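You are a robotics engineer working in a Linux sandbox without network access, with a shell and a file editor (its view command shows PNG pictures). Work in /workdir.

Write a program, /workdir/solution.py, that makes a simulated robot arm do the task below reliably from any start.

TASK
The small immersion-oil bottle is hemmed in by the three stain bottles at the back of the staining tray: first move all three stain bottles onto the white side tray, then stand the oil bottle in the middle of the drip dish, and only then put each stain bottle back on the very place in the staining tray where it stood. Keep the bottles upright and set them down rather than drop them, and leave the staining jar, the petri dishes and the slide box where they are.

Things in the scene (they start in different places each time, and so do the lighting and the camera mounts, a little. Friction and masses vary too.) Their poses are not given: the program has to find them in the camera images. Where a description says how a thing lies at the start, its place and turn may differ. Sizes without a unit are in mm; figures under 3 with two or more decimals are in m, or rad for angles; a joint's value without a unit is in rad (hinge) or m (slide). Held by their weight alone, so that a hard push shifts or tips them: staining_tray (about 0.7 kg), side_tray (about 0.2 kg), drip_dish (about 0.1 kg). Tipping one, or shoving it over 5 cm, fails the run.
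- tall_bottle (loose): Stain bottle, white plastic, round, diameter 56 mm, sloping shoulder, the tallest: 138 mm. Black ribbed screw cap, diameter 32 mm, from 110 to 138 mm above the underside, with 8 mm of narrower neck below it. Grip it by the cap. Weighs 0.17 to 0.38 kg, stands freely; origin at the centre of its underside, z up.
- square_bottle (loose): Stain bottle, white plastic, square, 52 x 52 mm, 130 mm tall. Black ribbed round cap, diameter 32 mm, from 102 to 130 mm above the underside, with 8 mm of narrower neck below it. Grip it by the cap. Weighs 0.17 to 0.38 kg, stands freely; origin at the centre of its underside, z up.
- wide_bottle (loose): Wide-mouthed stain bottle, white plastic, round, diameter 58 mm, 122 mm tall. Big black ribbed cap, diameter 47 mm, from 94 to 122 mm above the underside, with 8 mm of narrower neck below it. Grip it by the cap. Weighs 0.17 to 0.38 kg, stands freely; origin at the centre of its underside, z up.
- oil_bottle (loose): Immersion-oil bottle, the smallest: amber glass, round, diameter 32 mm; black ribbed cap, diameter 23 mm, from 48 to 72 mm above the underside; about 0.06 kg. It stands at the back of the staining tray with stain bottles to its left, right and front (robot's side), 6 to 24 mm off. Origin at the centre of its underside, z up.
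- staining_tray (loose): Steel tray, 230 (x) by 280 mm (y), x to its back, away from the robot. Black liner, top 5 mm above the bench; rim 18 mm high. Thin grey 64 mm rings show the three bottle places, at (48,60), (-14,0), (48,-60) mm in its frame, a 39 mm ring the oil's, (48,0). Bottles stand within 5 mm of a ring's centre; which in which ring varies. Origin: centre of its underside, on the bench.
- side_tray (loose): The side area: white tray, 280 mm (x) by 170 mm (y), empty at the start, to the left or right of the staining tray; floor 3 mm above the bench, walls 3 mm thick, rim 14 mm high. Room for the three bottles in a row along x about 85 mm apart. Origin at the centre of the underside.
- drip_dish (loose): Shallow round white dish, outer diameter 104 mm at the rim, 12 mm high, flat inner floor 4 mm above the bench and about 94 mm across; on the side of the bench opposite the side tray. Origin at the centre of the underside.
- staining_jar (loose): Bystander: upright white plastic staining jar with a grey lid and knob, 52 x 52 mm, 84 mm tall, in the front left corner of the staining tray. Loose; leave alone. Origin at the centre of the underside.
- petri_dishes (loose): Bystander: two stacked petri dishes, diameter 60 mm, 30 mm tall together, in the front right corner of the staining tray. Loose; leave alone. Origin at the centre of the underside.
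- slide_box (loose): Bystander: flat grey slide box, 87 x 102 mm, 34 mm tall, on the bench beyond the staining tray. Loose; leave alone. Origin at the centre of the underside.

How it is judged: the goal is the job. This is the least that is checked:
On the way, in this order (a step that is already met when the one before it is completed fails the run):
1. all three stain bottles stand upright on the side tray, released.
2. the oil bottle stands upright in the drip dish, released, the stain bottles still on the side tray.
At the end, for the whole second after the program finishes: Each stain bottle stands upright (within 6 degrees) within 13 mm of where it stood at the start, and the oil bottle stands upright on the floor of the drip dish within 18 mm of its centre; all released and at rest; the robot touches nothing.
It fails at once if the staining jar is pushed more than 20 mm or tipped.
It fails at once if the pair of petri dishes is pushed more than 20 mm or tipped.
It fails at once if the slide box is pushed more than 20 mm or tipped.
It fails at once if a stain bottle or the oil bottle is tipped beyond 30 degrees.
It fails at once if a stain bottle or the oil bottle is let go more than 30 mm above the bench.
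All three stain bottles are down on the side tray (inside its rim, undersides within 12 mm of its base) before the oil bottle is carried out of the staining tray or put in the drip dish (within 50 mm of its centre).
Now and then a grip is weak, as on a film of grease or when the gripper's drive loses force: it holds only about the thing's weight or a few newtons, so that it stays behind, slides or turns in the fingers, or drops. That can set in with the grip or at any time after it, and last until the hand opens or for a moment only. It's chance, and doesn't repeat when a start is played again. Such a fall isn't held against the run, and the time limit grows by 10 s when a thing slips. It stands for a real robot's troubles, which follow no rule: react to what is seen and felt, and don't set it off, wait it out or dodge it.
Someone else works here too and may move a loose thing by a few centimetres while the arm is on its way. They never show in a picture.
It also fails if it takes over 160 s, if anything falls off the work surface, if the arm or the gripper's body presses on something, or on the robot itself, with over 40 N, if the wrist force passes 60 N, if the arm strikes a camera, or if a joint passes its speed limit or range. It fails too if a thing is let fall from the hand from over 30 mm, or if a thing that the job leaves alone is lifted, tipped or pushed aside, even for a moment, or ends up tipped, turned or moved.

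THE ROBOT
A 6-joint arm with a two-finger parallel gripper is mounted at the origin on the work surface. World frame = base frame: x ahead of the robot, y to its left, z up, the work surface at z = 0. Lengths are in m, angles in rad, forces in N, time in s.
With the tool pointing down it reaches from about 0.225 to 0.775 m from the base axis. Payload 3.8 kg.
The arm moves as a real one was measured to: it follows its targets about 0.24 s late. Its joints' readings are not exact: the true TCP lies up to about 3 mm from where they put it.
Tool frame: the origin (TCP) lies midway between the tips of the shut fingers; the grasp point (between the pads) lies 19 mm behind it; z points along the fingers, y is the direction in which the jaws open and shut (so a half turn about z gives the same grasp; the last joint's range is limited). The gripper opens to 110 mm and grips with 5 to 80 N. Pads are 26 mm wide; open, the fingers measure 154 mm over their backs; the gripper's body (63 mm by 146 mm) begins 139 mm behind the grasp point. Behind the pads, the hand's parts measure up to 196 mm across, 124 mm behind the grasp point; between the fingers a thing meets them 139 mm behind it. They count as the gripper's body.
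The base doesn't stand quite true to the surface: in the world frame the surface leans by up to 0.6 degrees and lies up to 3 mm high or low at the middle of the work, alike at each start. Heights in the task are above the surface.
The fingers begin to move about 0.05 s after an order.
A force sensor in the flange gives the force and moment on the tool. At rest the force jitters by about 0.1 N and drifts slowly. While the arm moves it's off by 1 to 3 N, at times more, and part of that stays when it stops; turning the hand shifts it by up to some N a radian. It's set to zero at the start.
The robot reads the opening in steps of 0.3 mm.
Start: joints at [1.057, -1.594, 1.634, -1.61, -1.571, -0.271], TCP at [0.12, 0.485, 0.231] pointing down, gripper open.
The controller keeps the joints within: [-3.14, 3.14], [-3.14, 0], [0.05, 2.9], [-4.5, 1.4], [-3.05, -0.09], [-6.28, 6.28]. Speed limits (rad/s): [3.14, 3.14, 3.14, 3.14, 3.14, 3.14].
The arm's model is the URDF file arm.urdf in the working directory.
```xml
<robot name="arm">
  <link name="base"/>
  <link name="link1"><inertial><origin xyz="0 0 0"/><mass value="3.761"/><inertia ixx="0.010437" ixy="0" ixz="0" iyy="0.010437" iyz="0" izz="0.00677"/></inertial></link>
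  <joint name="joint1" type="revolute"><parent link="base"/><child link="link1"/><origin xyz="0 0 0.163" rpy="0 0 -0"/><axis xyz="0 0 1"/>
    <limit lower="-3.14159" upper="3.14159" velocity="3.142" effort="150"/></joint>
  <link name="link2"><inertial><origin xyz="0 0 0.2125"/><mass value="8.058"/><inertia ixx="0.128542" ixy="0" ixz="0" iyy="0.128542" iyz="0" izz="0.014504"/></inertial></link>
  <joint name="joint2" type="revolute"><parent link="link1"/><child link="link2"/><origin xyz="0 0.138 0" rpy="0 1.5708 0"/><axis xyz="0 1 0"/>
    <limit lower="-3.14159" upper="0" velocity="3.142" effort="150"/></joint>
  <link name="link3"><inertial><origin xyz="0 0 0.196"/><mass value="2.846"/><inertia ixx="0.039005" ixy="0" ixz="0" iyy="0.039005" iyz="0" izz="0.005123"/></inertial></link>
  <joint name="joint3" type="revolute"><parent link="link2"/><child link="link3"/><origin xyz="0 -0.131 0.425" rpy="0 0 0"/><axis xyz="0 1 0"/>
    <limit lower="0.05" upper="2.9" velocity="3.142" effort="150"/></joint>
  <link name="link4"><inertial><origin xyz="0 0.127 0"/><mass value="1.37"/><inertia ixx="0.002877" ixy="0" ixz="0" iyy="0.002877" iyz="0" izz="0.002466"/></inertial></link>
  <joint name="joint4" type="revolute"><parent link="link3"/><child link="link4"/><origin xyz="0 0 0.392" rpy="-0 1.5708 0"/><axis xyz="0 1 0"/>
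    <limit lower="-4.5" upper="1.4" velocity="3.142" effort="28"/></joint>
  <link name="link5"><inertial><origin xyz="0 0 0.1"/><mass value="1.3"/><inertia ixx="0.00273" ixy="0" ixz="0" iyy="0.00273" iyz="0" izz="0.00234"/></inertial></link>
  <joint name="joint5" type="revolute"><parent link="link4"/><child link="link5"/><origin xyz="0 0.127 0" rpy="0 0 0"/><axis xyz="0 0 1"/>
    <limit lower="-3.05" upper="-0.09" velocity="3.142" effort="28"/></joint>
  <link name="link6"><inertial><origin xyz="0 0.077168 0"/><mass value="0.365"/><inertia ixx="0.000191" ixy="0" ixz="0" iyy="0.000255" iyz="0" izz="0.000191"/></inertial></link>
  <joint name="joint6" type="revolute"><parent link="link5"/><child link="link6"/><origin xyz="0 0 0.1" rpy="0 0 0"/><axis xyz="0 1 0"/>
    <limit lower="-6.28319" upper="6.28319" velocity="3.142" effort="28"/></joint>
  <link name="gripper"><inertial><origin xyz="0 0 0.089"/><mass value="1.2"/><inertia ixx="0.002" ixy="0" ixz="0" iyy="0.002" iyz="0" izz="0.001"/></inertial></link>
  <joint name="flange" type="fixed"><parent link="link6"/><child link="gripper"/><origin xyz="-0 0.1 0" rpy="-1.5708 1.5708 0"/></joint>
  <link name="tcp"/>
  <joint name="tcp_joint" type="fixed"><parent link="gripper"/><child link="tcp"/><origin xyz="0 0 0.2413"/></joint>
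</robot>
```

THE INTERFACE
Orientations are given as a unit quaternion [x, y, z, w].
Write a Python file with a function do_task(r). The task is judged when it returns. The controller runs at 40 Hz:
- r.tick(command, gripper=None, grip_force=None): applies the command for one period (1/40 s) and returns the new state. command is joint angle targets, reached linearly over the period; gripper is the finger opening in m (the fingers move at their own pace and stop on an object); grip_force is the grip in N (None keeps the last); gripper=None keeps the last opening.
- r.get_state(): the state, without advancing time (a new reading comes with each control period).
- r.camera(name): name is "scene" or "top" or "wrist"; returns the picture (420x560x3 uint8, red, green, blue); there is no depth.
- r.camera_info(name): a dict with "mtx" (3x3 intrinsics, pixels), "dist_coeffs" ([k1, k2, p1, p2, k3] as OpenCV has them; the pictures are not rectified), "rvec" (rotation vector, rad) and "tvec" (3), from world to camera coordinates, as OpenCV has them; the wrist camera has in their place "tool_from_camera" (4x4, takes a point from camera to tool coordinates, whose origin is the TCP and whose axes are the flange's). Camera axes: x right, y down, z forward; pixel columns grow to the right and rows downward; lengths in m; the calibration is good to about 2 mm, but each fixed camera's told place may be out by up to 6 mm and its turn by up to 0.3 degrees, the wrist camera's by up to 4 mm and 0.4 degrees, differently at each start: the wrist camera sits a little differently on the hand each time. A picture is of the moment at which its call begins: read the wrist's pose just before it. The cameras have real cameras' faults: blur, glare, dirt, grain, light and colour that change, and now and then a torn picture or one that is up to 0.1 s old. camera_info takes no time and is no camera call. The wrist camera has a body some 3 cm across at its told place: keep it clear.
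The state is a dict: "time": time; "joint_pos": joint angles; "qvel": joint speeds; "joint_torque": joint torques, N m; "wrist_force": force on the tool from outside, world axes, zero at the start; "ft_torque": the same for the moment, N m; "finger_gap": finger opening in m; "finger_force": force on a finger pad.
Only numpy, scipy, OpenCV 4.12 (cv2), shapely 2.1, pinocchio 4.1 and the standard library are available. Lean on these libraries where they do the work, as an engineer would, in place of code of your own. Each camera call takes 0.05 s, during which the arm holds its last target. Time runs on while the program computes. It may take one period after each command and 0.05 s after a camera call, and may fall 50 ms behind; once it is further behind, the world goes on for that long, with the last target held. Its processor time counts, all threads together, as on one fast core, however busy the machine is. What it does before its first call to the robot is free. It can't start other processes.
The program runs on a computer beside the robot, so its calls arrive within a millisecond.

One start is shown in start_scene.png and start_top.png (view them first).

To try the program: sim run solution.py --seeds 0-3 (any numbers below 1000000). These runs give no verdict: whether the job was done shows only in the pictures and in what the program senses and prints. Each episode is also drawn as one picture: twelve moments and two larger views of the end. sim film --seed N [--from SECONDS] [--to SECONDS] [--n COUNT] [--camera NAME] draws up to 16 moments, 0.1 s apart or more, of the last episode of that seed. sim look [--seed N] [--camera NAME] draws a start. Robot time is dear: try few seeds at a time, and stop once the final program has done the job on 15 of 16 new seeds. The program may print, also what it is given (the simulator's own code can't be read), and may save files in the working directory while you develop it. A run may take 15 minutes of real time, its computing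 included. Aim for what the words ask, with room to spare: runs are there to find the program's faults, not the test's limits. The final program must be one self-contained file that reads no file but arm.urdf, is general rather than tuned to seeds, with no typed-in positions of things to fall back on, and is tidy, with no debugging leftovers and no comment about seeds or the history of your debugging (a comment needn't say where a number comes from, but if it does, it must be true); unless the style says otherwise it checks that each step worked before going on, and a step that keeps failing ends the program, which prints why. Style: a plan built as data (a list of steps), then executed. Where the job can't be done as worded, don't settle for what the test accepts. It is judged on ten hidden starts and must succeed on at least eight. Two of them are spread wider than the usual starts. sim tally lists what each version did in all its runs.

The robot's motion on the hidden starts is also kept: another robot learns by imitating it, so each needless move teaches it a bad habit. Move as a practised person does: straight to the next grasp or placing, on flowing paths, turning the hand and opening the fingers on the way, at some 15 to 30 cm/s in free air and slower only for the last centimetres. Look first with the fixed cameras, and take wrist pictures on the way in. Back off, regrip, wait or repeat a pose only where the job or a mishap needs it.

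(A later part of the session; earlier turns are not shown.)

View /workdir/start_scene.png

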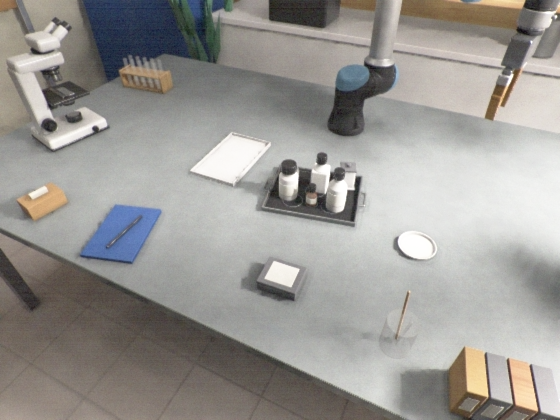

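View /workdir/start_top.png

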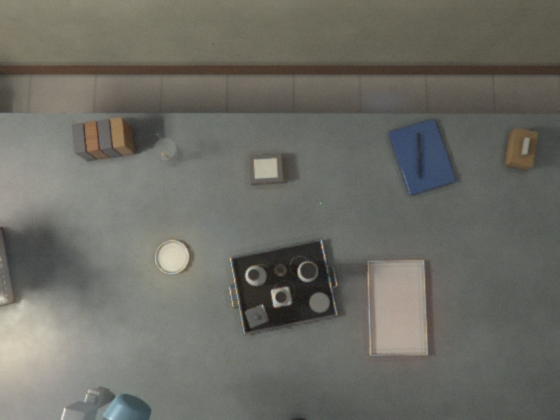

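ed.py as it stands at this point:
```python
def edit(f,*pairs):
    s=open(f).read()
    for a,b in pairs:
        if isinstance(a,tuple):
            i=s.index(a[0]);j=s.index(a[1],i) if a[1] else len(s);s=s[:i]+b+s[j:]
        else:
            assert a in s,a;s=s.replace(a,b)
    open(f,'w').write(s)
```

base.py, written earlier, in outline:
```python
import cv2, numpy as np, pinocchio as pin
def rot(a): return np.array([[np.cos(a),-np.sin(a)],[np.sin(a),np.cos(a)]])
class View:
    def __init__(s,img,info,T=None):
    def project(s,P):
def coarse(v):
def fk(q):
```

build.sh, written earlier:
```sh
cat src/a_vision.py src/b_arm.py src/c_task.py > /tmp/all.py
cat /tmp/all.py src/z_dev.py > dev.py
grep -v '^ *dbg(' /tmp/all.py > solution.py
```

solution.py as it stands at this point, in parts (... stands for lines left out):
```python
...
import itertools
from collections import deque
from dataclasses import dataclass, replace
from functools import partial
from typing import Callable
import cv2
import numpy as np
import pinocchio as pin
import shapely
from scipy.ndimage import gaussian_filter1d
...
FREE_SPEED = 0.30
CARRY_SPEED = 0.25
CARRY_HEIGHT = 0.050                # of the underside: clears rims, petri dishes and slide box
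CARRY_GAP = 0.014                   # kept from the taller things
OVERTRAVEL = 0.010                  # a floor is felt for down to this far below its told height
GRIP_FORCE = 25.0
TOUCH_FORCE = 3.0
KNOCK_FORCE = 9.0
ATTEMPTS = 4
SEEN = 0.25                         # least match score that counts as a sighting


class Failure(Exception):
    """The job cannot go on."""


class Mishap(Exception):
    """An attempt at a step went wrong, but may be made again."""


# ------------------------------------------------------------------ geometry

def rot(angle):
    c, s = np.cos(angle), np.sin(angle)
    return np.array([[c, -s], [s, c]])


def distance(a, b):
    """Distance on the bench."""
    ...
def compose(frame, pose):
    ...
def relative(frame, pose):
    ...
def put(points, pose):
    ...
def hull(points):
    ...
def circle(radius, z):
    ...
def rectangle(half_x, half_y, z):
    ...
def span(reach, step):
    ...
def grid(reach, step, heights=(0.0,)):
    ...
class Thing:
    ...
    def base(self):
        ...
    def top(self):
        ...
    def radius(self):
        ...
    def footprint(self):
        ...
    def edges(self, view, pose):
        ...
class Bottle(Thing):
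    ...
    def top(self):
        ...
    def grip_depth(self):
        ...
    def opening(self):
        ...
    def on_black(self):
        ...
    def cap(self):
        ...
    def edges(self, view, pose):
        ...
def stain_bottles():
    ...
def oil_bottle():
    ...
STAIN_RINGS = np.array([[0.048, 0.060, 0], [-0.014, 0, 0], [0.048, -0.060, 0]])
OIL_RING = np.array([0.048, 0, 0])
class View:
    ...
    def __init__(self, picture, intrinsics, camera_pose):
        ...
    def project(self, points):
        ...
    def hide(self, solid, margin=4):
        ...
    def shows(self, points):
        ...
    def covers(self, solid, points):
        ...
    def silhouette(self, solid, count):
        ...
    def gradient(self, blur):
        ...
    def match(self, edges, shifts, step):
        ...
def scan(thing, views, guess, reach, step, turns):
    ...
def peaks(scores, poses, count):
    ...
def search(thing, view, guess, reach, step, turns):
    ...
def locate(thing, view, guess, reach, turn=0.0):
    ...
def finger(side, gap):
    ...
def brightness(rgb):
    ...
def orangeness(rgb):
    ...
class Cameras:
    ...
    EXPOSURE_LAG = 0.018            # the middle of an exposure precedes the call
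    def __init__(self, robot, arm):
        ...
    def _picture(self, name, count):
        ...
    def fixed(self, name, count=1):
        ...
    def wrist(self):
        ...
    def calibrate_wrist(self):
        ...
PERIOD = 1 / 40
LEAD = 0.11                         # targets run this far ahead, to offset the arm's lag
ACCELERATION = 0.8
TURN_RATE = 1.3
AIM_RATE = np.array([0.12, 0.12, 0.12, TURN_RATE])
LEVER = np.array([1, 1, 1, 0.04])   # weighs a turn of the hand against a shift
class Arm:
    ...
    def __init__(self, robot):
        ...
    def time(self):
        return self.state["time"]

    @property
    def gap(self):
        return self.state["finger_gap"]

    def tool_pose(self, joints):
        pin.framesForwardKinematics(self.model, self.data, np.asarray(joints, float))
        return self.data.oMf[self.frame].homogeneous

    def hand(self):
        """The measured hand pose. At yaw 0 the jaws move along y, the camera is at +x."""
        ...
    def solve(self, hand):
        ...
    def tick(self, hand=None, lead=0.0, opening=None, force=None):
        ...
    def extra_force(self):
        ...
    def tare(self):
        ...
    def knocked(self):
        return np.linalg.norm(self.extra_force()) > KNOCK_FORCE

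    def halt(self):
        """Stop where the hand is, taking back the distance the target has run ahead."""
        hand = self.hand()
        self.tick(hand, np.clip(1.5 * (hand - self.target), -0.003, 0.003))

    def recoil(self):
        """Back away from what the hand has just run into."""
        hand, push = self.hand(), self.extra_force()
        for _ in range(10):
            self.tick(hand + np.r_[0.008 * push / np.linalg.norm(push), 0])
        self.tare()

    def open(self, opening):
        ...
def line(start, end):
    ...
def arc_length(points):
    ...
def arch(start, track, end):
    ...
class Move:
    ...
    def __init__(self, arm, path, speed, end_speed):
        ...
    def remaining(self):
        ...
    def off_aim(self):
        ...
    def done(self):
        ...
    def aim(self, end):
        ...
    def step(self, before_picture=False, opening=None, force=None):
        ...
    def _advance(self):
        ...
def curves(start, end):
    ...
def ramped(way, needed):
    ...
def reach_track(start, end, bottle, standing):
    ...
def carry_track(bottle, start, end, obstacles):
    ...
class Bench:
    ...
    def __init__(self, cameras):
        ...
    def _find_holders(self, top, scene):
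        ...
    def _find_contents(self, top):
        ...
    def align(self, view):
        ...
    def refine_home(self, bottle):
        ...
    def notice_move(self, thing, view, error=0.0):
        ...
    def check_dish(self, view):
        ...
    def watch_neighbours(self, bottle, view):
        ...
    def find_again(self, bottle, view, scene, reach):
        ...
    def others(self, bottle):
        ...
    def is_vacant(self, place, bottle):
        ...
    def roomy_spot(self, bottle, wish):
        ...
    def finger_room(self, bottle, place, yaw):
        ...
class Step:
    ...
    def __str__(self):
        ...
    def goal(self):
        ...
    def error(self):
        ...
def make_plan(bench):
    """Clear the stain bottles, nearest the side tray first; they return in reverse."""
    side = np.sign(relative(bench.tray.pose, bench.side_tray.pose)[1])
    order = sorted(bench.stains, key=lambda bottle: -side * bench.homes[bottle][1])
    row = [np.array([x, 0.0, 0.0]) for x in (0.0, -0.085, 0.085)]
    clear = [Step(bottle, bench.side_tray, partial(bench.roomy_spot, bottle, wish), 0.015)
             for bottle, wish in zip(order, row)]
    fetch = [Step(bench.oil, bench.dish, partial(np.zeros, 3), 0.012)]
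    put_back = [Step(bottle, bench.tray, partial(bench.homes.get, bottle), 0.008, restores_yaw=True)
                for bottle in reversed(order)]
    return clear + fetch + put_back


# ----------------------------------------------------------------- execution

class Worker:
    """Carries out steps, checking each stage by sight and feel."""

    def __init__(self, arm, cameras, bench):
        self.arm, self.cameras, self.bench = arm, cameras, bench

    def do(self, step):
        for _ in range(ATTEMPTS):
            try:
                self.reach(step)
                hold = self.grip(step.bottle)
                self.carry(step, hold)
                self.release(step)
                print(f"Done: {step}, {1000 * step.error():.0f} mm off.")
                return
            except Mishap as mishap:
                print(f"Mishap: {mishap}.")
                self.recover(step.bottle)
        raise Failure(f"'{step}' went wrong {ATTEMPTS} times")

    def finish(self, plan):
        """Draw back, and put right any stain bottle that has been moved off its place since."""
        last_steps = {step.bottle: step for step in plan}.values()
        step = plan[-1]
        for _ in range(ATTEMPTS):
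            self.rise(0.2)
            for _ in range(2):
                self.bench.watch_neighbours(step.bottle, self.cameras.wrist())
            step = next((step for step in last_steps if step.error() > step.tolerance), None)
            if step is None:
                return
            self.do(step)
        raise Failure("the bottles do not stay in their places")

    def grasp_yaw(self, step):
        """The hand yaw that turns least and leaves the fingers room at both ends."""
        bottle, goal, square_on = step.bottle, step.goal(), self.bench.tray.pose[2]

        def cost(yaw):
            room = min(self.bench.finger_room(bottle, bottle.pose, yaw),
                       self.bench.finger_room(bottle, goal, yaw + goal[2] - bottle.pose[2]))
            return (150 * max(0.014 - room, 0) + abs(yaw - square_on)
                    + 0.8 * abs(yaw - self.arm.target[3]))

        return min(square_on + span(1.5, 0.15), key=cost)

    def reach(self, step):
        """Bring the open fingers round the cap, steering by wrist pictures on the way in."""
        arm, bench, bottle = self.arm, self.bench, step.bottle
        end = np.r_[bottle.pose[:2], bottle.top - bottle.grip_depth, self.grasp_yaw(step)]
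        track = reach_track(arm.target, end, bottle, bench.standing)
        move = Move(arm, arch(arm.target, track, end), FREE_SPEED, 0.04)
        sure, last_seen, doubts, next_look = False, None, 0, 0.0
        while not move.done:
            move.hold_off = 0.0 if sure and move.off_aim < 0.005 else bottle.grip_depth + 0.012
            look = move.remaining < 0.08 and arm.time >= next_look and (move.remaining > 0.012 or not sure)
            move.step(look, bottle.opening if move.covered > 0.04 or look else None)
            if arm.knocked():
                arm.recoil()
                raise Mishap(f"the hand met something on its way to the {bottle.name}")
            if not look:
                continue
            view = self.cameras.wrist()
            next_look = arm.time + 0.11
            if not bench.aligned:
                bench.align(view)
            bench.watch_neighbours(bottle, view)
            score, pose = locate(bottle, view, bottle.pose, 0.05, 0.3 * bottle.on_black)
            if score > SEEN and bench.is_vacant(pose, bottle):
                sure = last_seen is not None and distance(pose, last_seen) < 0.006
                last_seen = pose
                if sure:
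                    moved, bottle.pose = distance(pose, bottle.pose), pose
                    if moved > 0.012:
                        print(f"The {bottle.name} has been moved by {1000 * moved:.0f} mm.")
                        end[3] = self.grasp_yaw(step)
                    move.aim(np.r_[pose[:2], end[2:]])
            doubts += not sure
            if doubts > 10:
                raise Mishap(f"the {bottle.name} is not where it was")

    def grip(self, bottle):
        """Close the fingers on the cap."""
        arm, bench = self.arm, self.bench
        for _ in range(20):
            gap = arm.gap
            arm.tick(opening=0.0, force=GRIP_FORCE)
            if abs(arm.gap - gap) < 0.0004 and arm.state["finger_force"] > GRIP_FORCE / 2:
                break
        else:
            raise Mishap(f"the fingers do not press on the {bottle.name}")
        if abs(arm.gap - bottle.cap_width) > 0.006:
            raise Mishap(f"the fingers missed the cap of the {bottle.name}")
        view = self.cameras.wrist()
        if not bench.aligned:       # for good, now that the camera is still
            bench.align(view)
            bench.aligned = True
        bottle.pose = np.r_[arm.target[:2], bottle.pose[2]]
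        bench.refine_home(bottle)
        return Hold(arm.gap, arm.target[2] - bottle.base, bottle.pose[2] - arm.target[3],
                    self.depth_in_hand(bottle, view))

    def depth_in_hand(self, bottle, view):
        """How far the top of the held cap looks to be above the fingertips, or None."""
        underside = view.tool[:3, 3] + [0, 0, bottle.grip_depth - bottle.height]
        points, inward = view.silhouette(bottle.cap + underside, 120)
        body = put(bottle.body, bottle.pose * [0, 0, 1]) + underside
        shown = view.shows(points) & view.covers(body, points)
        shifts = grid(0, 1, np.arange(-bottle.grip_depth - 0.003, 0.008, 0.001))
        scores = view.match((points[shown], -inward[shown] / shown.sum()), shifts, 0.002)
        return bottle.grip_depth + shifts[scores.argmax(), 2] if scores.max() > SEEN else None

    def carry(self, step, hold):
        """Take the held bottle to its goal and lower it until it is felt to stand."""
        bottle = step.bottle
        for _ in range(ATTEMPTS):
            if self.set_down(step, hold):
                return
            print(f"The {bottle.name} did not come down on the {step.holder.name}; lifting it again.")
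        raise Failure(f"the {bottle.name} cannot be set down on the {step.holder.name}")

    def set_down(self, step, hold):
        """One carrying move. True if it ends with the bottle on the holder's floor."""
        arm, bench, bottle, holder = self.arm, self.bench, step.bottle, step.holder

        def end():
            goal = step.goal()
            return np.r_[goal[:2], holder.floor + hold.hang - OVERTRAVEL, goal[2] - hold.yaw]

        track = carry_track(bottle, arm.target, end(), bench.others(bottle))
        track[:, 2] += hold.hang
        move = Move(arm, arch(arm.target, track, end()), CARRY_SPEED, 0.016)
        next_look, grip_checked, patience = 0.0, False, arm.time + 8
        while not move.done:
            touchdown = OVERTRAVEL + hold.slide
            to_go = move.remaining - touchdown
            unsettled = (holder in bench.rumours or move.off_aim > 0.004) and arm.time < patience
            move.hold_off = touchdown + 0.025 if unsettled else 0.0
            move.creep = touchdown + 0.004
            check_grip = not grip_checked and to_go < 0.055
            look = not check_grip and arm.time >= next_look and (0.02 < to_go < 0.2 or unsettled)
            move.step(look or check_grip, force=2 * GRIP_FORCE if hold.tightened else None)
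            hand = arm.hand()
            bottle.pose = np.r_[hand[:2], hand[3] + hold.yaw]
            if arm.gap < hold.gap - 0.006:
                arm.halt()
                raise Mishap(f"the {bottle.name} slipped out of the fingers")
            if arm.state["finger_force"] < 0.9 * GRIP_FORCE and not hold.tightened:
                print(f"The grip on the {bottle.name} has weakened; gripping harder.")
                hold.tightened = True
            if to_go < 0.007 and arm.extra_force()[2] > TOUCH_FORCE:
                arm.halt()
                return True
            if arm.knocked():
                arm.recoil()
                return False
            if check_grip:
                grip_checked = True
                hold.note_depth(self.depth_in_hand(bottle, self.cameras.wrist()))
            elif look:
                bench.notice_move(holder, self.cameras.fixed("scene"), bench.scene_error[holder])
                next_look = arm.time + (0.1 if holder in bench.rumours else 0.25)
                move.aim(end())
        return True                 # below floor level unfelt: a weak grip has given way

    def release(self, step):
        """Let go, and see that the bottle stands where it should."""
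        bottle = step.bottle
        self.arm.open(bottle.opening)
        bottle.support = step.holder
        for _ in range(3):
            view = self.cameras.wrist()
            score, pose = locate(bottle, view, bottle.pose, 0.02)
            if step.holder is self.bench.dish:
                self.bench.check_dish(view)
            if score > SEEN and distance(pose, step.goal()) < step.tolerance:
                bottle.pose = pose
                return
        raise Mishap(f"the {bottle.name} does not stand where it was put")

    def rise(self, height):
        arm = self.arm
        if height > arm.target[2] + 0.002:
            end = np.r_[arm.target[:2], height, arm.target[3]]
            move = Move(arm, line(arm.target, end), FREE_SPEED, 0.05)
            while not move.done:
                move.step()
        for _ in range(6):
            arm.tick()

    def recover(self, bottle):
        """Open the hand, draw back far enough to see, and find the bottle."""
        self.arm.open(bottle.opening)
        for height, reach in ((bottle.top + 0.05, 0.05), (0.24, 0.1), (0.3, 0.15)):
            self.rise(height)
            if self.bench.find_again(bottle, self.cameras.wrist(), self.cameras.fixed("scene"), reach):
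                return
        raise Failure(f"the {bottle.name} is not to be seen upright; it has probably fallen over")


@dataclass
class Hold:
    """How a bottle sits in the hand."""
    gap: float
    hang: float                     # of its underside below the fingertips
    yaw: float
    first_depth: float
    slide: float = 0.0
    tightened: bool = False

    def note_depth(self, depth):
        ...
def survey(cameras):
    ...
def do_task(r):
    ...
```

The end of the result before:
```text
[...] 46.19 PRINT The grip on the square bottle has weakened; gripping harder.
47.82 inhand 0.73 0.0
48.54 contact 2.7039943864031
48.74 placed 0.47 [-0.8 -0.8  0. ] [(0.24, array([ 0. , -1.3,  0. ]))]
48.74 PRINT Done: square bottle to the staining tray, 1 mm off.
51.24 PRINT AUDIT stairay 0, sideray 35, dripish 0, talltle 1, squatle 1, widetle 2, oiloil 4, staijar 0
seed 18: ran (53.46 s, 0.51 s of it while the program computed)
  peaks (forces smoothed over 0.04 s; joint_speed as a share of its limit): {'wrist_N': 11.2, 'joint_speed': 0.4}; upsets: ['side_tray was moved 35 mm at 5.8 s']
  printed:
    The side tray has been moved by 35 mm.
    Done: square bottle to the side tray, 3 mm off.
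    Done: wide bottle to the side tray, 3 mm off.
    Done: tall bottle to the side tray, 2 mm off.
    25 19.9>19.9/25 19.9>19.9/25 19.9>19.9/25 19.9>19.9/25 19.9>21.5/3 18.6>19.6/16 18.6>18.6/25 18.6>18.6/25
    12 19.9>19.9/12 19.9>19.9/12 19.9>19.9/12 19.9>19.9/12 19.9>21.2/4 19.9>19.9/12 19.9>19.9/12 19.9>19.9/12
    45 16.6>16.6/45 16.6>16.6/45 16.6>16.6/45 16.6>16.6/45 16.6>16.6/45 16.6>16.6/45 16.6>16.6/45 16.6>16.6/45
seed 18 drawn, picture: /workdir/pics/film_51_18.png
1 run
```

```bash
cd /workdir; python3 - <<'E'
from ed import edit
edit('rep.py',("for F in (25,12,45):","for n,(F,dz) in enumerate(((25,0),(25,0),(25,-.003),(25,.004),(40,0),(25,0))):"),
("for k in range(8):\n            q=p+[0,0,0,k*.065]","for k in (range(6) if n==0 else (3,3.5,4,4,4.5,5,5.5)):\n            q=p+[0,0,dz,k*.065]"),
("if k or F!=25: go(q,.05)","if k: go(q,.05)"))
E
sim run rep.py --seeds 18
```

```text
seed 18: ran (72.73 s, 0.58 s of it while the program computed)
  peaks (forces smoothed over 0.04 s; joint_speed as a share of its limit): {'wrist_N': 26.19, 'joint_speed': 0.3}; upsets: ['side_tray was moved 35 mm at 5.8 s']
  printed:
    The side tray has been moved by 35 mm.
    Done: square bottle to the side tray, 3 mm off.
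    Done: wide bottle to the side tray, 3 mm off.
    Done: tall bottle to the side tray, 2 mm off.
    25 19.9>19.9/25 19.9>19.9/25 19.9>17.9/25 18.6>18.6/25 18.6>18.6/25 18.6>18.6/25
    25 18.6>18.6/25 18.6>18.6/25 18.6>18.6/25 18.6>18.6/25 18.6>18.6/25 18.6>18.6/25 18.6>18.6/25
    25 18.9>18.9/25 18.9>18.9/25 18.9>18.9/25 18.9>18.9/25 18.9>18.9/25 18.9>18.9/25 18.9>18.9/25
    25 17.9>17.9/25 17.9>17.9/25 17.9>17.9/25 17.9>17.9/25 17.9>17.9/25 17.9>17.9/25 17.9>17.9/25
    40 17.3>17.3/40 17.3>17.3/40 17.3>17.3/40 17.3>17.3/40 17.3>17.3/40 17.3>17.3/40 17.3>17.3/40
    25 18.6>18.6/25 18.6>18.6/25 18.6>18.6/25 18.6>18.6/25 18.6>18.6/25 18.6>18.6/25 18.6>18.6/25
seed 18 drawn, picture: /workdir/pics/film_52_18.png
1 run
```

```bash
cd /workdir; python3 - <<'E'
from ed import edit
edit('src/a_vision.py',('''may be made again."""
''','''may be made again."""


class WeakGrip(Mishap):
    """The grip gave way with the bottle still standing between the fingers."""
'''),("ATTEMPTS = 4","ATTEMPTS = 5"))
edit('src/c_task.py',
(("    def do(self, step):","        raise Failure(f\"'{step}'"),'''    def do(self, step):
        """Carry out one step, trying again after a mishap."""
        at_cap = False
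        for _ in range(ATTEMPTS):
            try:
                if not at_cap:
                    self.reach(step)
                hold = self.grip(step.bottle)
                self.carry(step, hold)
                self.release(step)
                print(f"Done: {step}, {1000 * step.error():.0f} mm off.")
                return
            except Mishap as mishap:
                print(f"Mishap: {mishap}.")
                self.arm.open(step.bottle.opening)
                at_cap = isinstance(mishap, WeakGrip)
                if not at_cap:
                    self.look_for(step.bottle)
'''),
(("    def recover(","        for height, reach"),'''    def look_for(self, bottle):
        """Draw back as far as it takes to find a bottle again."""
'''),
("            if self.bench.find_again(bottle, self.cameras.wrist(), self.cameras.fixed(\"scene\"), reach):",'''            wrist, scene = self.cameras.wrist(), self.cameras.fixed("scene")
            if self.bench.find_again(bottle, wrist, scene, reach):'''),
(("            if arm.gap < hold.gap","            if to_go < 0.007"),'''            self.feel_grip(bottle, hold, np.linalg.norm((hand - hold.start)[:3]))
'''),
('''    def release(''','''    def feel_grip(self, bottle, hold, travelled):
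        """React if the fingers lose their force or the bottle."""
        arm = self.arm
        if arm.squeeze > 0.9 * GRIP_FORCE:
            return
        if travelled < 0.003:
            arm.halt()
            arm.settle()
            raise WeakGrip(f"the grip on the {bottle.name} gave way as it was lifted")
        if arm.squeeze < 1.0 and arm.gap < hold.gap - 0.005:
            arm.halt()
            raise Mishap(f"the {bottle.name} slipped out of the fingers")
        if hold.force == GRIP_FORCE:
            print(f"The grip on the {bottle.name} has weakened; gripping harder.")
            hold.force = 1.8 * GRIP_FORCE

    def release('''),
("force=2 * GRIP_FORCE if hold.tightened else None","force=hold.force"),
("    tightened: bool = False\n","    force: float = GRIP_FORCE\n"),
("    gap: float\n","    start: np.ndarray               # the hand's pose as it gripped\n    gap: float\n"),
('''Hold(arm.gap, arm.target[2] - bottle.base, bottle.pose[2] - arm.target[3],
                    self''','''Hold(arm.target, arm.gap, arm.target[2] - bottle.base,
                    bottle.pose[2] - arm.target[3], self'''),
('and arm.state["finger_force"] > GRIP_FORCE / 2','and arm.squeeze > 0.9 * GRIP_FORCE'),
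("if abs(arm.gap - bottle.cap_width) > 0.006:","if not -0.008 < arm.gap - bottle.cap_width < 0.003:"))
edit('src/b_arm.py',('''    def tool_pose(''','''    @property
    def squeeze(self):
        return self.state["finger_force"]

    def tool_pose('''),('''    def recoil(''','''    def settle(self):
        """Let the arm catch up with its target."""
        for _ in range(6):
            self.tick()

    def recoil('''))
edit('src/c_task.py',('''        for _ in range(6):
            arm.tick()
''','''        arm.settle()
'''))
E
sh build.sh; awk 'length>100{print FILENAME":"FNR": "length}' solution.py; python3 -m pyflakes solution.py 2>&1 | head; sed -n '/^# -* bench/,$p' solution.py
```

```bash
cd /workdir; cat > sp.py <<'E'
import sys,pickle,numpy as np,cv2
from base import fk
L=pickle.load(open(f'data/r_{sys.argv[1]}.pkl','rb'))['log'];t=np.array([l[2]['time'] for l in L]);T=np.array([fk(l[2]['joint_pos']) for l in L]);P=T[:,:3,3]
v=np.linalg.norm(np.gradient(P,t,axis=0),axis=1);im=np.full((1000,1800,3),255,'u1')
def pl(x,y,c):cv2.polylines(im,[np.c_[x,y].astype('i4')],False,c,1,cv2.LINE_AA)
for k in range(4):pl([0,1800],[400-k*100]*2,(200,200,200))
pl(t*37,400-v*1000,(255,0,0));pl(t*37,400-P[:,2]*1000,(0,0,255));pl(t*37,60-np.arctan2(-T[:,1,0],-T[:,0,0])*40,(0,140,0))
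pl(500-P[:,1]*1000,1150-P[:,0]*1000,(0,0,0));pl(1400-P[:,1]*800,900-P[:,2]*800,(0,0,0));cv2.imwrite('pics/a.png',im)
E
python3 sp.py eaf2d5; grep -h grip data/r_*.txt | grep -v PRINT | awk '{print $NF=="]"?$(NF-1):$NF}' | tr -d ']' | uniq | tr '\n' ' '; grep -h track data/r_*.txt | awk '$4>0.05||$3>0.09{print $3,$4}' | tr '\n' ';'
```

View /workdir/pics/a.png

```text
solution.py:616: 101
solution.py:739: 105
solution.py:740: 101
solution.py:770: 104
solution.py:874: 107
solution.py:937: 102
# --------------------------------------------------------------------- bench

class Bench:
    """Where everything is, first found with the fixed cameras."""

    def __init__(self, cameras):
        self.tray = Thing("staining tray", rectangle(0.110, 0.135, 0.018), -1, True, floor=0.005)
        self.side_tray = Thing("side tray", rectangle(0.140, 0.085, 0.014), 1, True, floor=0.003)
        self.dish = Thing("drip dish", circle(0.052, 0.012), floor=0.004)
        jar = np.r_[rectangle(0.026, 0.026, 0), rectangle(0.027, 0.027, 0.075), circle(0.007, 0.084)]
        self.jar = Thing("staining jar", jar, has_yaw=True)
        self.stains, self.oil = stain_bottles(), oil_bottle()
        self.holders = [self.tray, self.side_tray, self.dish]
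        self.standing = self.stains + [self.oil, self.jar]
        for thing in self.standing:
            thing.support = self.tray

        top, scene = cameras.fixed("top", 3), cameras.fixed("scene", 3)
        self.scene_error = {}       # how far off the scene camera sees each holder
        self._find_holders(top, scene)
        self._find_contents(top)
        self.homes = {b: relative(self.tray.pose, b.pose) for b in self.stains}
        self.untouched = set(self.stains)
        self.aligned = False
        self.rumours = {}           # moves seen in one picture only, so far

    def _find_holders(self, top, scene):
        workspace = np.array([0.5, 0.0, 0.0]), 0.65     # centre and radius
        for i, thing in enumerate(self.holders):
            scores, poses = scan(thing, [top, scene], *workspace, 0.012, span(0.7, 0.1))
            for found in self.holders[:i]:
                scores[shapely.contains_xy(found.footprint().buffer(0.03), poses[:, :2])] = -1
            fits = [[locate(thing, view, rough, 0.025, 0.1) for view in (top, scene)]
                    for rough in peaks(scores, poses, 5)]
            (score, thing.pose), (scene_score, scene_pose) = max(
                fits, key=lambda pair: pair[0][0] + pair[1][0])
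            if max(score, scene_score) < SEEN:
                raise Mishap(f"the {thing.name} is not to be seen")
            if score < SEEN:
                thing.pose = scene_pose
            self.scene_error[thing] = scene_pose - thing.pose

    def _find_contents(self, top):
        rings = [compose(self.tray.pose, ring) for ring in STAIN_RINGS]
        fits = [[locate(b, top, ring, 0.05, np.pi / 4) for ring in rings] for b in self.stains]
        options = [[row[i] for row, i in zip(fits, order)]
                   for order in itertools.permutations(range(3))]
        options = [option for option in options if min(score for score, _ in option) > SEEN
                   and all(distance(a[1], b[1]) > 0.045
                           for a, b in itertools.combinations(option, 2))]
        if not options:
            raise Mishap("the three stain bottles are not to be seen in the staining tray")
        best = max(options, key=lambda option: sum(score for score, _ in option))
        for bottle, (_, pose) in zip(self.stains, best):
            bottle.pose = pose
            top.hide(put(bottle.body, pose), margin=1)
        _, self.oil.pose = locate(self.oil, top, compose(self.tray.pose, OIL_RING), 0.03)
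        front_left = compose(self.tray.pose, self.tray.body[1] * [0.65, 0.7, 0])
        _, self.jar.pose = locate(self.jar, top, front_left, 0.03, np.pi / 4)

    def align(self, view):
        """Take the top camera's error out of all poses, by a wrist view of the tray."""
        fits = [(thing, *locate(thing, view, thing.pose, 0.021))
                for thing in [self.tray, self.oil] + self.stains]
        errors = np.array([pose - thing.pose for thing, score, pose in fits if score > SEEN])
        groups = [errors[np.linalg.norm(errors - error, axis=1) < 0.004] for error in errors]
        agreed = max(groups, key=len, default=[])
        if len(agreed) >= 2:
            for thing in self.holders + self.standing:
                thing.pose = thing.pose + np.median(agreed, axis=0)
            for thing in self.holders:
                self.scene_error[thing] -= np.median(agreed, axis=0)

    def refine_home(self, bottle):
        """The first grip tells a home best, unless the bottle has been moved since the start."""
        if bottle in self.untouched:
            self.untouched.remove(bottle)
            here = relative(self.tray.pose, bottle.pose)
            if distance(here, self.homes[bottle]) < 0.007:
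                self.homes[bottle] = here

    def notice_move(self, thing, view, error=0.0):
        """Follow a thing, and what stands on it, once two pictures show it elsewhere."""
        is_holder = thing in self.holders
        expected = thing.pose + error
        stayed, _ = locate(thing, view, expected, 0.003 if is_holder else 0.006)
        score, pose = locate(thing, view, expected, *((0.065, 0.2) if is_holder else (0.045, 0.0)))
        pose = pose - error
        rumour = self.rumours.pop(thing, None)
        if is_holder:
            moved = score > 0.8 * SEEN and stayed < 0.75 * score
        else:
            moved = score > 1.3 * SEEN and stayed < 0.6 * score and self.is_vacant(pose, thing)
        if moved and (rumour is None or distance(pose, rumour) > 0.008):
            self.rumours[thing] = pose
        elif moved:
            for rider in self.standing:
                if rider.support is thing:
                    rider.pose = compose(pose, relative(thing.pose, rider.pose))
            print(f"The {thing.name} has been moved by {1000 * distance(pose, thing.pose):.0f} mm.")
            thing.pose = pose

    def check_dish(self, view):
        """Take the dish's place from a still wrist view, if it shows clearly."""
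        score, pose = locate(self.dish, view, self.dish.pose, 0.045)
        if score > 1.2 * SEEN:
            self.scene_error[self.dish] -= pose - self.dish.pose
            self.dish.pose = pose

    def watch_neighbours(self, bottle, view):
        for other in self.others(bottle):
            if isinstance(other, Bottle) and distance(other.pose, bottle.pose) < 0.2:
                self.notice_move(other, view)

    def find_again(self, bottle, view, scene, reach):
        """Look for a bottle upright on anything near its last known place."""
        for thing in self.others(bottle):
            view.hide(put(thing.body, thing.pose))
            if isinstance(thing, Bottle):
                view.hide(put(thing.cap, thing.pose) + [0, 0, thing.base], margin=8)
        fits = []
        for shift in grid(reach, 0.05):
            for support in (self.tray, None):
                _, pose = locate(replace(bottle, support=support), view, bottle.pose + shift, 0.036,
                                 np.pi / 4 if support else 0.0)
                under = next((holder for holder in self.holders
                              if shapely.contains_xy(holder.footprint(), *pose[:2])), None)
                candidate = replace(bottle, support=under)
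                score, candidate.pose = locate(candidate, view, pose, 0.003)
                fits.append((score, candidate))
        for score, candidate in sorted(fits, key=lambda fit: -fit[0]):
            # From above, the cap of a fallen bottle can pass for that of a standing one.
            side_score, _ = locate(candidate, scene, candidate.pose + self.scene_error[self.tray], 0.009)
            if score > (0.38 if candidate.on_black else 0.5) or (score > SEEN and side_score > 0.45):
                bottle.pose, bottle.support = candidate.pose, candidate.support
                return True
        return False

    def others(self, bottle):
        return [thing for thing in self.standing if thing is not bottle]

    def is_vacant(self, place, bottle):
        """False if a bottle seen at this place can only be another thing mistaken for it."""
        return all(distance(place, thing.pose) > 0.035 for thing in self.others(bottle))

    def roomy_spot(self, bottle, wish):
        """The spot on the side tray nearest the wished one that leaves room for the hand."""
        spots = wish + grid(0.2, 0.005)
        inside = self.side_tray.body[0, :2] - bottle.radius - 0.012
        spots = spots[(np.abs(spots[:, :2]) < inside).all(axis=1)]
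        cost = np.linalg.norm(spots - wish, axis=1)
        for thing in self.others(bottle):
            apart = spots[:, :2] - relative(self.side_tray.pose, thing.pose)[:2]
            cost += 20 * np.maximum(0.078 - np.linalg.norm(apart, axis=1), 0)
        return spots[cost.argmin()]

    def finger_room(self, bottle, place, yaw):
        """The gap between the open fingers, round a bottle at a place, and its neighbours."""
        jaws = hull(put(rectangle(0.013, bottle.opening / 2 + 0.022, 0), np.r_[place[:2], yaw]))
        tips, gaps = bottle.top - bottle.grip_depth, [np.inf]
        for thing in self.others(bottle):
            if thing.top > tips - 0.005:
                cap_only = isinstance(thing, Bottle) and tips > thing.cap_bottom - 0.012
                gaps.append(jaws.distance(hull(put(thing.cap if cap_only else thing.body, thing.pose))))
        return min(gaps)


# ---------------------------------------------------------------------- plan

@dataclass
class Step:
    """Stand a bottle, to within a tolerance, at a spot given in a holder's frame."""
    bottle: Bottle
    holder: Thing
    spot: Callable[[], np.ndarray]
    tolerance: float
    restores_yaw: bool = False

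    def __str__(self):
        return f"{self.bottle.name} to the {self.holder.name}"

    def goal(self):
        goal, yaw = compose(self.holder.pose, self.spot()), self.bottle.pose[2]
        if self.restores_yaw and self.bottle.has_yaw:
            yaw += (goal[2] - yaw + np.pi / 4) % (np.pi / 2) - np.pi / 4
        return np.r_[goal[:2], yaw]

    def error(self):
        return distance(self.bottle.pose, self.goal())


def make_plan(bench):
    """Clear the stain bottles, nearest the side tray first; they return in reverse."""
    side = np.sign(relative(bench.tray.pose, bench.side_tray.pose)[1])
    order = sorted(bench.stains, key=lambda bottle: -side * bench.homes[bottle][1])
    row = [np.array([x, 0.0, 0.0]) for x in (0.0, -0.085, 0.085)]
    clear = [Step(bottle, bench.side_tray, partial(bench.roomy_spot, bottle, wish), 0.015)
             for bottle, wish in zip(order, row)]
    fetch = [Step(bench.oil, bench.dish, partial(np.zeros, 3), 0.012)]
    put_back = [Step(bottle, bench.tray, partial(bench.homes.get, bottle), 0.008, restores_yaw=True)
                for bottle in reversed(order)]
    return clear + fetch + put_back


# ----------------------------------------------------------------- execution

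class Worker:
    """Carries out steps, checking each stage by sight and feel."""

    def __init__(self, arm, cameras, bench):
        self.arm, self.cameras, self.bench = arm, cameras, bench

    def do(self, step):
        """Carry out one step, trying again after a mishap."""
        at_cap = False
        for _ in range(ATTEMPTS):
            try:
                if not at_cap:
                    self.reach(step)
                hold = self.grip(step.bottle)
                self.carry(step, hold)
                self.release(step)
                print(f"Done: {step}, {1000 * step.error():.0f} mm off.")
                return
            except Mishap as mishap:
                print(f"Mishap: {mishap}.")
                self.arm.open(step.bottle.opening)
                at_cap = isinstance(mishap, WeakGrip)
                if not at_cap:
                    self.look_for(step.bottle)
        raise Failure(f"'{step}' went wrong {ATTEMPTS} times")

    def finish(self, plan):
        """Draw back, and put right any stain bottle that has been moved off its place since."""
        last_steps = {step.bottle: step for step in plan}.values()
        step = plan[-1]
        for _ in range(ATTEMPTS):
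            self.rise(0.2)
            for _ in range(2):
                self.bench.watch_neighbours(step.bottle, self.cameras.wrist())
            step = next((step for step in last_steps if step.error() > step.tolerance), None)
            if step is None:
                return
            self.do(step)
        raise Failure("the bottles do not stay in their places")

    def grasp_yaw(self, step):
        """The hand yaw that turns least and leaves the fingers room at both ends."""
        bottle, goal, square_on = step.bottle, step.goal(), self.bench.tray.pose[2]

        def cost(yaw):
            room = min(self.bench.finger_room(bottle, bottle.pose, yaw),
                       self.bench.finger_room(bottle, goal, yaw + goal[2] - bottle.pose[2]))
            return (150 * max(0.014 - room, 0) + abs(yaw - square_on)
                    + 0.8 * abs(yaw - self.arm.target[3]))

        return min(square_on + span(1.5, 0.15), key=cost)

    def reach(self, step):
        """Bring the open fingers round the cap, steering by wrist pictures on the way in."""
        arm, bench, bottle = self.arm, self.bench, step.bottle
        end = np.r_[bottle.pose[:2], bottle.top - bottle.grip_depth, self.grasp_yaw(step)]
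        track = reach_track(arm.target, end, bottle, bench.standing)
        move = Move(arm, arch(arm.target, track, end), FREE_SPEED, 0.04)
        sure, last_seen, doubts, next_look = False, None, 0, 0.0
        while not move.done:
            move.hold_off = 0.0 if sure and move.off_aim < 0.005 else bottle.grip_depth + 0.012
            look = move.remaining < 0.08 and arm.time >= next_look and (move.remaining > 0.012 or not sure)
            move.step(look, bottle.opening if move.covered > 0.04 or look else None)
            if arm.knocked():
                arm.recoil()
                raise Mishap(f"the hand met something on its way to the {bottle.name}")
            if not look:
                continue
            view = self.cameras.wrist()
            next_look = arm.time + 0.11
            if not bench.aligned:
                bench.align(view)
            bench.watch_neighbours(bottle, view)
            score, pose = locate(bottle, view, bottle.pose, 0.05, 0.3 * bottle.on_black)
            if score > SEEN and bench.is_vacant(pose, bottle):
                sure = last_seen is not None and distance(pose, last_seen) < 0.006
                last_seen = pose
                if sure:
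                    moved, bottle.pose = distance(pose, bottle.pose), pose
                    if moved > 0.012:
                        print(f"The {bottle.name} has been moved by {1000 * moved:.0f} mm.")
                        end[3] = self.grasp_yaw(step)
                    move.aim(np.r_[pose[:2], end[2:]])
            doubts += not sure
            if doubts > 10:
                raise Mishap(f"the {bottle.name} is not where it was")

    def grip(self, bottle):
        """Close the fingers on the cap."""
        arm, bench = self.arm, self.bench
        for _ in range(20):
            gap = arm.gap
            arm.tick(opening=0.0, force=GRIP_FORCE)
            if abs(arm.gap - gap) < 0.0004 and arm.squeeze > 0.9 * GRIP_FORCE:
                break
        else:
            raise Mishap(f"the fingers do not press on the {bottle.name}")
        if not -0.008 < arm.gap - bottle.cap_width < 0.003:
            raise Mishap(f"the fingers missed the cap of the {bottle.name}")
        view = self.cameras.wrist()
        if not bench.aligned:       # for good, now that the camera is still
            bench.align(view)
            bench.aligned = True
        bottle.pose = np.r_[arm.target[:2], bottle.pose[2]]
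        bench.refine_home(bottle)
        return Hold(arm.target, arm.gap, arm.target[2] - bottle.base,
                    bottle.pose[2] - arm.target[3], self.depth_in_hand(bottle, view))

    def depth_in_hand(self, bottle, view):
        """How far the top of the held cap looks to be above the fingertips, or None."""
        underside = view.tool[:3, 3] + [0, 0, bottle.grip_depth - bottle.height]
        points, inward = view.silhouette(bottle.cap + underside, 120)
        body = put(bottle.body, bottle.pose * [0, 0, 1]) + underside
        shown = view.shows(points) & view.covers(body, points)
        shifts = grid(0, 1, np.arange(-bottle.grip_depth - 0.003, 0.008, 0.001))
        scores = view.match((points[shown], -inward[shown] / shown.sum()), shifts, 0.002)
        return bottle.grip_depth + shifts[scores.argmax(), 2] if scores.max() > SEEN else None

    def carry(self, step, hold):
        """Take the held bottle to its goal and lower it until it is felt to stand."""
        bottle = step.bottle
        for _ in range(ATTEMPTS):
            if self.set_down(step, hold):
                return
            print(f"The {bottle.name} did not come down on the {step.holder.name}; lifting it again.")
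        raise Failure(f"the {bottle.name} cannot be set down on the {step.holder.name}")

    def set_down(self, step, hold):
        """One carrying move. True if it ends with the bottle on the holder's floor."""
        arm, bench, bottle, holder = self.arm, self.bench, step.bottle, step.holder

        def end():
            goal = step.goal()
            return np.r_[goal[:2], holder.floor + hold.hang - OVERTRAVEL, goal[2] - hold.yaw]

        track = carry_track(bottle, arm.target, end(), bench.others(bottle))
        track[:, 2] += hold.hang
        move = Move(arm, arch(arm.target, track, end()), CARRY_SPEED, 0.016)
        next_look, grip_checked, patience = 0.0, False, arm.time + 8
        while not move.done:
            touchdown = OVERTRAVEL + hold.slide
            to_go = move.remaining - touchdown
            unsettled = (holder in bench.rumours or move.off_aim > 0.004) and arm.time < patience
            move.hold_off = touchdown + 0.025 if unsettled else 0.0
            move.creep = touchdown + 0.004
            check_grip = not grip_checked and to_go < 0.055
            look = not check_grip and arm.time >= next_look and (0.02 < to_go < 0.2 or unsettled)
            move.step(look or check_grip, force=hold.force)
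            hand = arm.hand()
            bottle.pose = np.r_[hand[:2], hand[3] + hold.yaw]
            self.feel_grip(bottle, hold, np.linalg.norm((hand - hold.start)[:3]))
            if to_go < 0.007 and arm.extra_force()[2] > TOUCH_FORCE:
                arm.halt()
                return True
            if arm.knocked():
                arm.recoil()
                return False
            if check_grip:
                grip_checked = True
                hold.note_depth(self.depth_in_hand(bottle, self.cameras.wrist()))
            elif look:
                bench.notice_move(holder, self.cameras.fixed("scene"), bench.scene_error[holder])
                next_look = arm.time + (0.1 if holder in bench.rumours else 0.25)
                move.aim(end())
        return True                 # below floor level unfelt: a weak grip has given way

    def feel_grip(self, bottle, hold, travelled):
        """React if the fingers lose their force or the bottle."""
        arm = self.arm
        if arm.squeeze > 0.9 * GRIP_FORCE:
            return
        if travelled < 0.003:
            arm.halt()
            arm.settle()
            raise WeakGrip(f"the grip on the {bottle.name} gave way as it was lifted")
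        if arm.squeeze < 1.0 and arm.gap < hold.gap - 0.005:
            arm.halt()
            raise Mishap(f"the {bottle.name} slipped out of the fingers")
        if hold.force == GRIP_FORCE:
            print(f"The grip on the {bottle.name} has weakened; gripping harder.")
            hold.force = 1.8 * GRIP_FORCE

    def release(self, step):
        """Let go, and see that the bottle stands where it should."""
        bottle = step.bottle
        self.arm.open(bottle.opening)
        bottle.support = step.holder
        for _ in range(3):
            view = self.cameras.wrist()
            score, pose = locate(bottle, view, bottle.pose, 0.02)
            if step.holder is self.bench.dish:
                self.bench.check_dish(view)
            if score > SEEN and distance(pose, step.goal()) < step.tolerance:
                bottle.pose = pose
                return
        raise Mishap(f"the {bottle.name} does not stand where it was put")

    def rise(self, height):
        arm = self.arm
        if height > arm.target[2] + 0.002:
            end = np.r_[arm.target[:2], height, arm.target[3]]
            move = Move(arm, line(arm.target, end), FREE_SPEED, 0.05)
            while not move.done:
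                move.step()
        arm.settle()

    def look_for(self, bottle):
        """Draw back as far as it takes to find a bottle again."""
        for height, reach in ((bottle.top + 0.05, 0.05), (0.24, 0.1), (0.3, 0.15)):
            self.rise(height)
            wrist, scene = self.cameras.wrist(), self.cameras.fixed("scene")
            if self.bench.find_again(bottle, wrist, scene, reach):
                return
        raise Failure(f"the {bottle.name} is not to be seen upright; it has probably fallen over")


@dataclass
class Hold:
    """How a bottle sits in the hand."""
    start: np.ndarray               # the hand's pose as it gripped
    gap: float
    hang: float                     # of its underside below the fingertips
    yaw: float
    first_depth: float
    slide: float = 0.0
    force: float = GRIP_FORCE

    def note_depth(self, depth):
        if None not in (depth, self.first_depth):
            self.slide = np.clip(self.first_depth - depth - 0.002, 0.0, 0.024)
            if self.slide > 0.006:
                print(f"The bottle seems to have slid {1000 * self.slide:.0f} mm in the fingers.")


def survey(cameras):
    for _ in range(ATTEMPTS):
        try:
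            return Bench(cameras)
        except Mishap as mishap:
            print(f"Looking again: {mishap}.")
    raise Failure("the things cannot be found with the fixed cameras")


def do_task(r):
    arm = Arm(r)
    cameras = Cameras(r, arm)
    try:
        cameras.calibrate_wrist()
        bench = survey(cameras)
        worker = Worker(arm, cameras, bench)
        plan = make_plan(bench)
        for step in plan:
            worker.do(step)
        worker.finish(plan)
    except Failure as failure:
        print(f"Stopped: {failure}.")
```

```text
0.2 -0.191 0.034 -0.066 -0.2 -0.209 -0.109 0.126 -0.057 -0.183 -0.012 -0.036 -0. -0.012 0.012 -0.024 0.117 -0.117 -0.143 -0.066 -0.191 -0.157 -0.1 0.157 -0.174 -0.024 -0.174 0.0 0.102;0.109 0.05;
```

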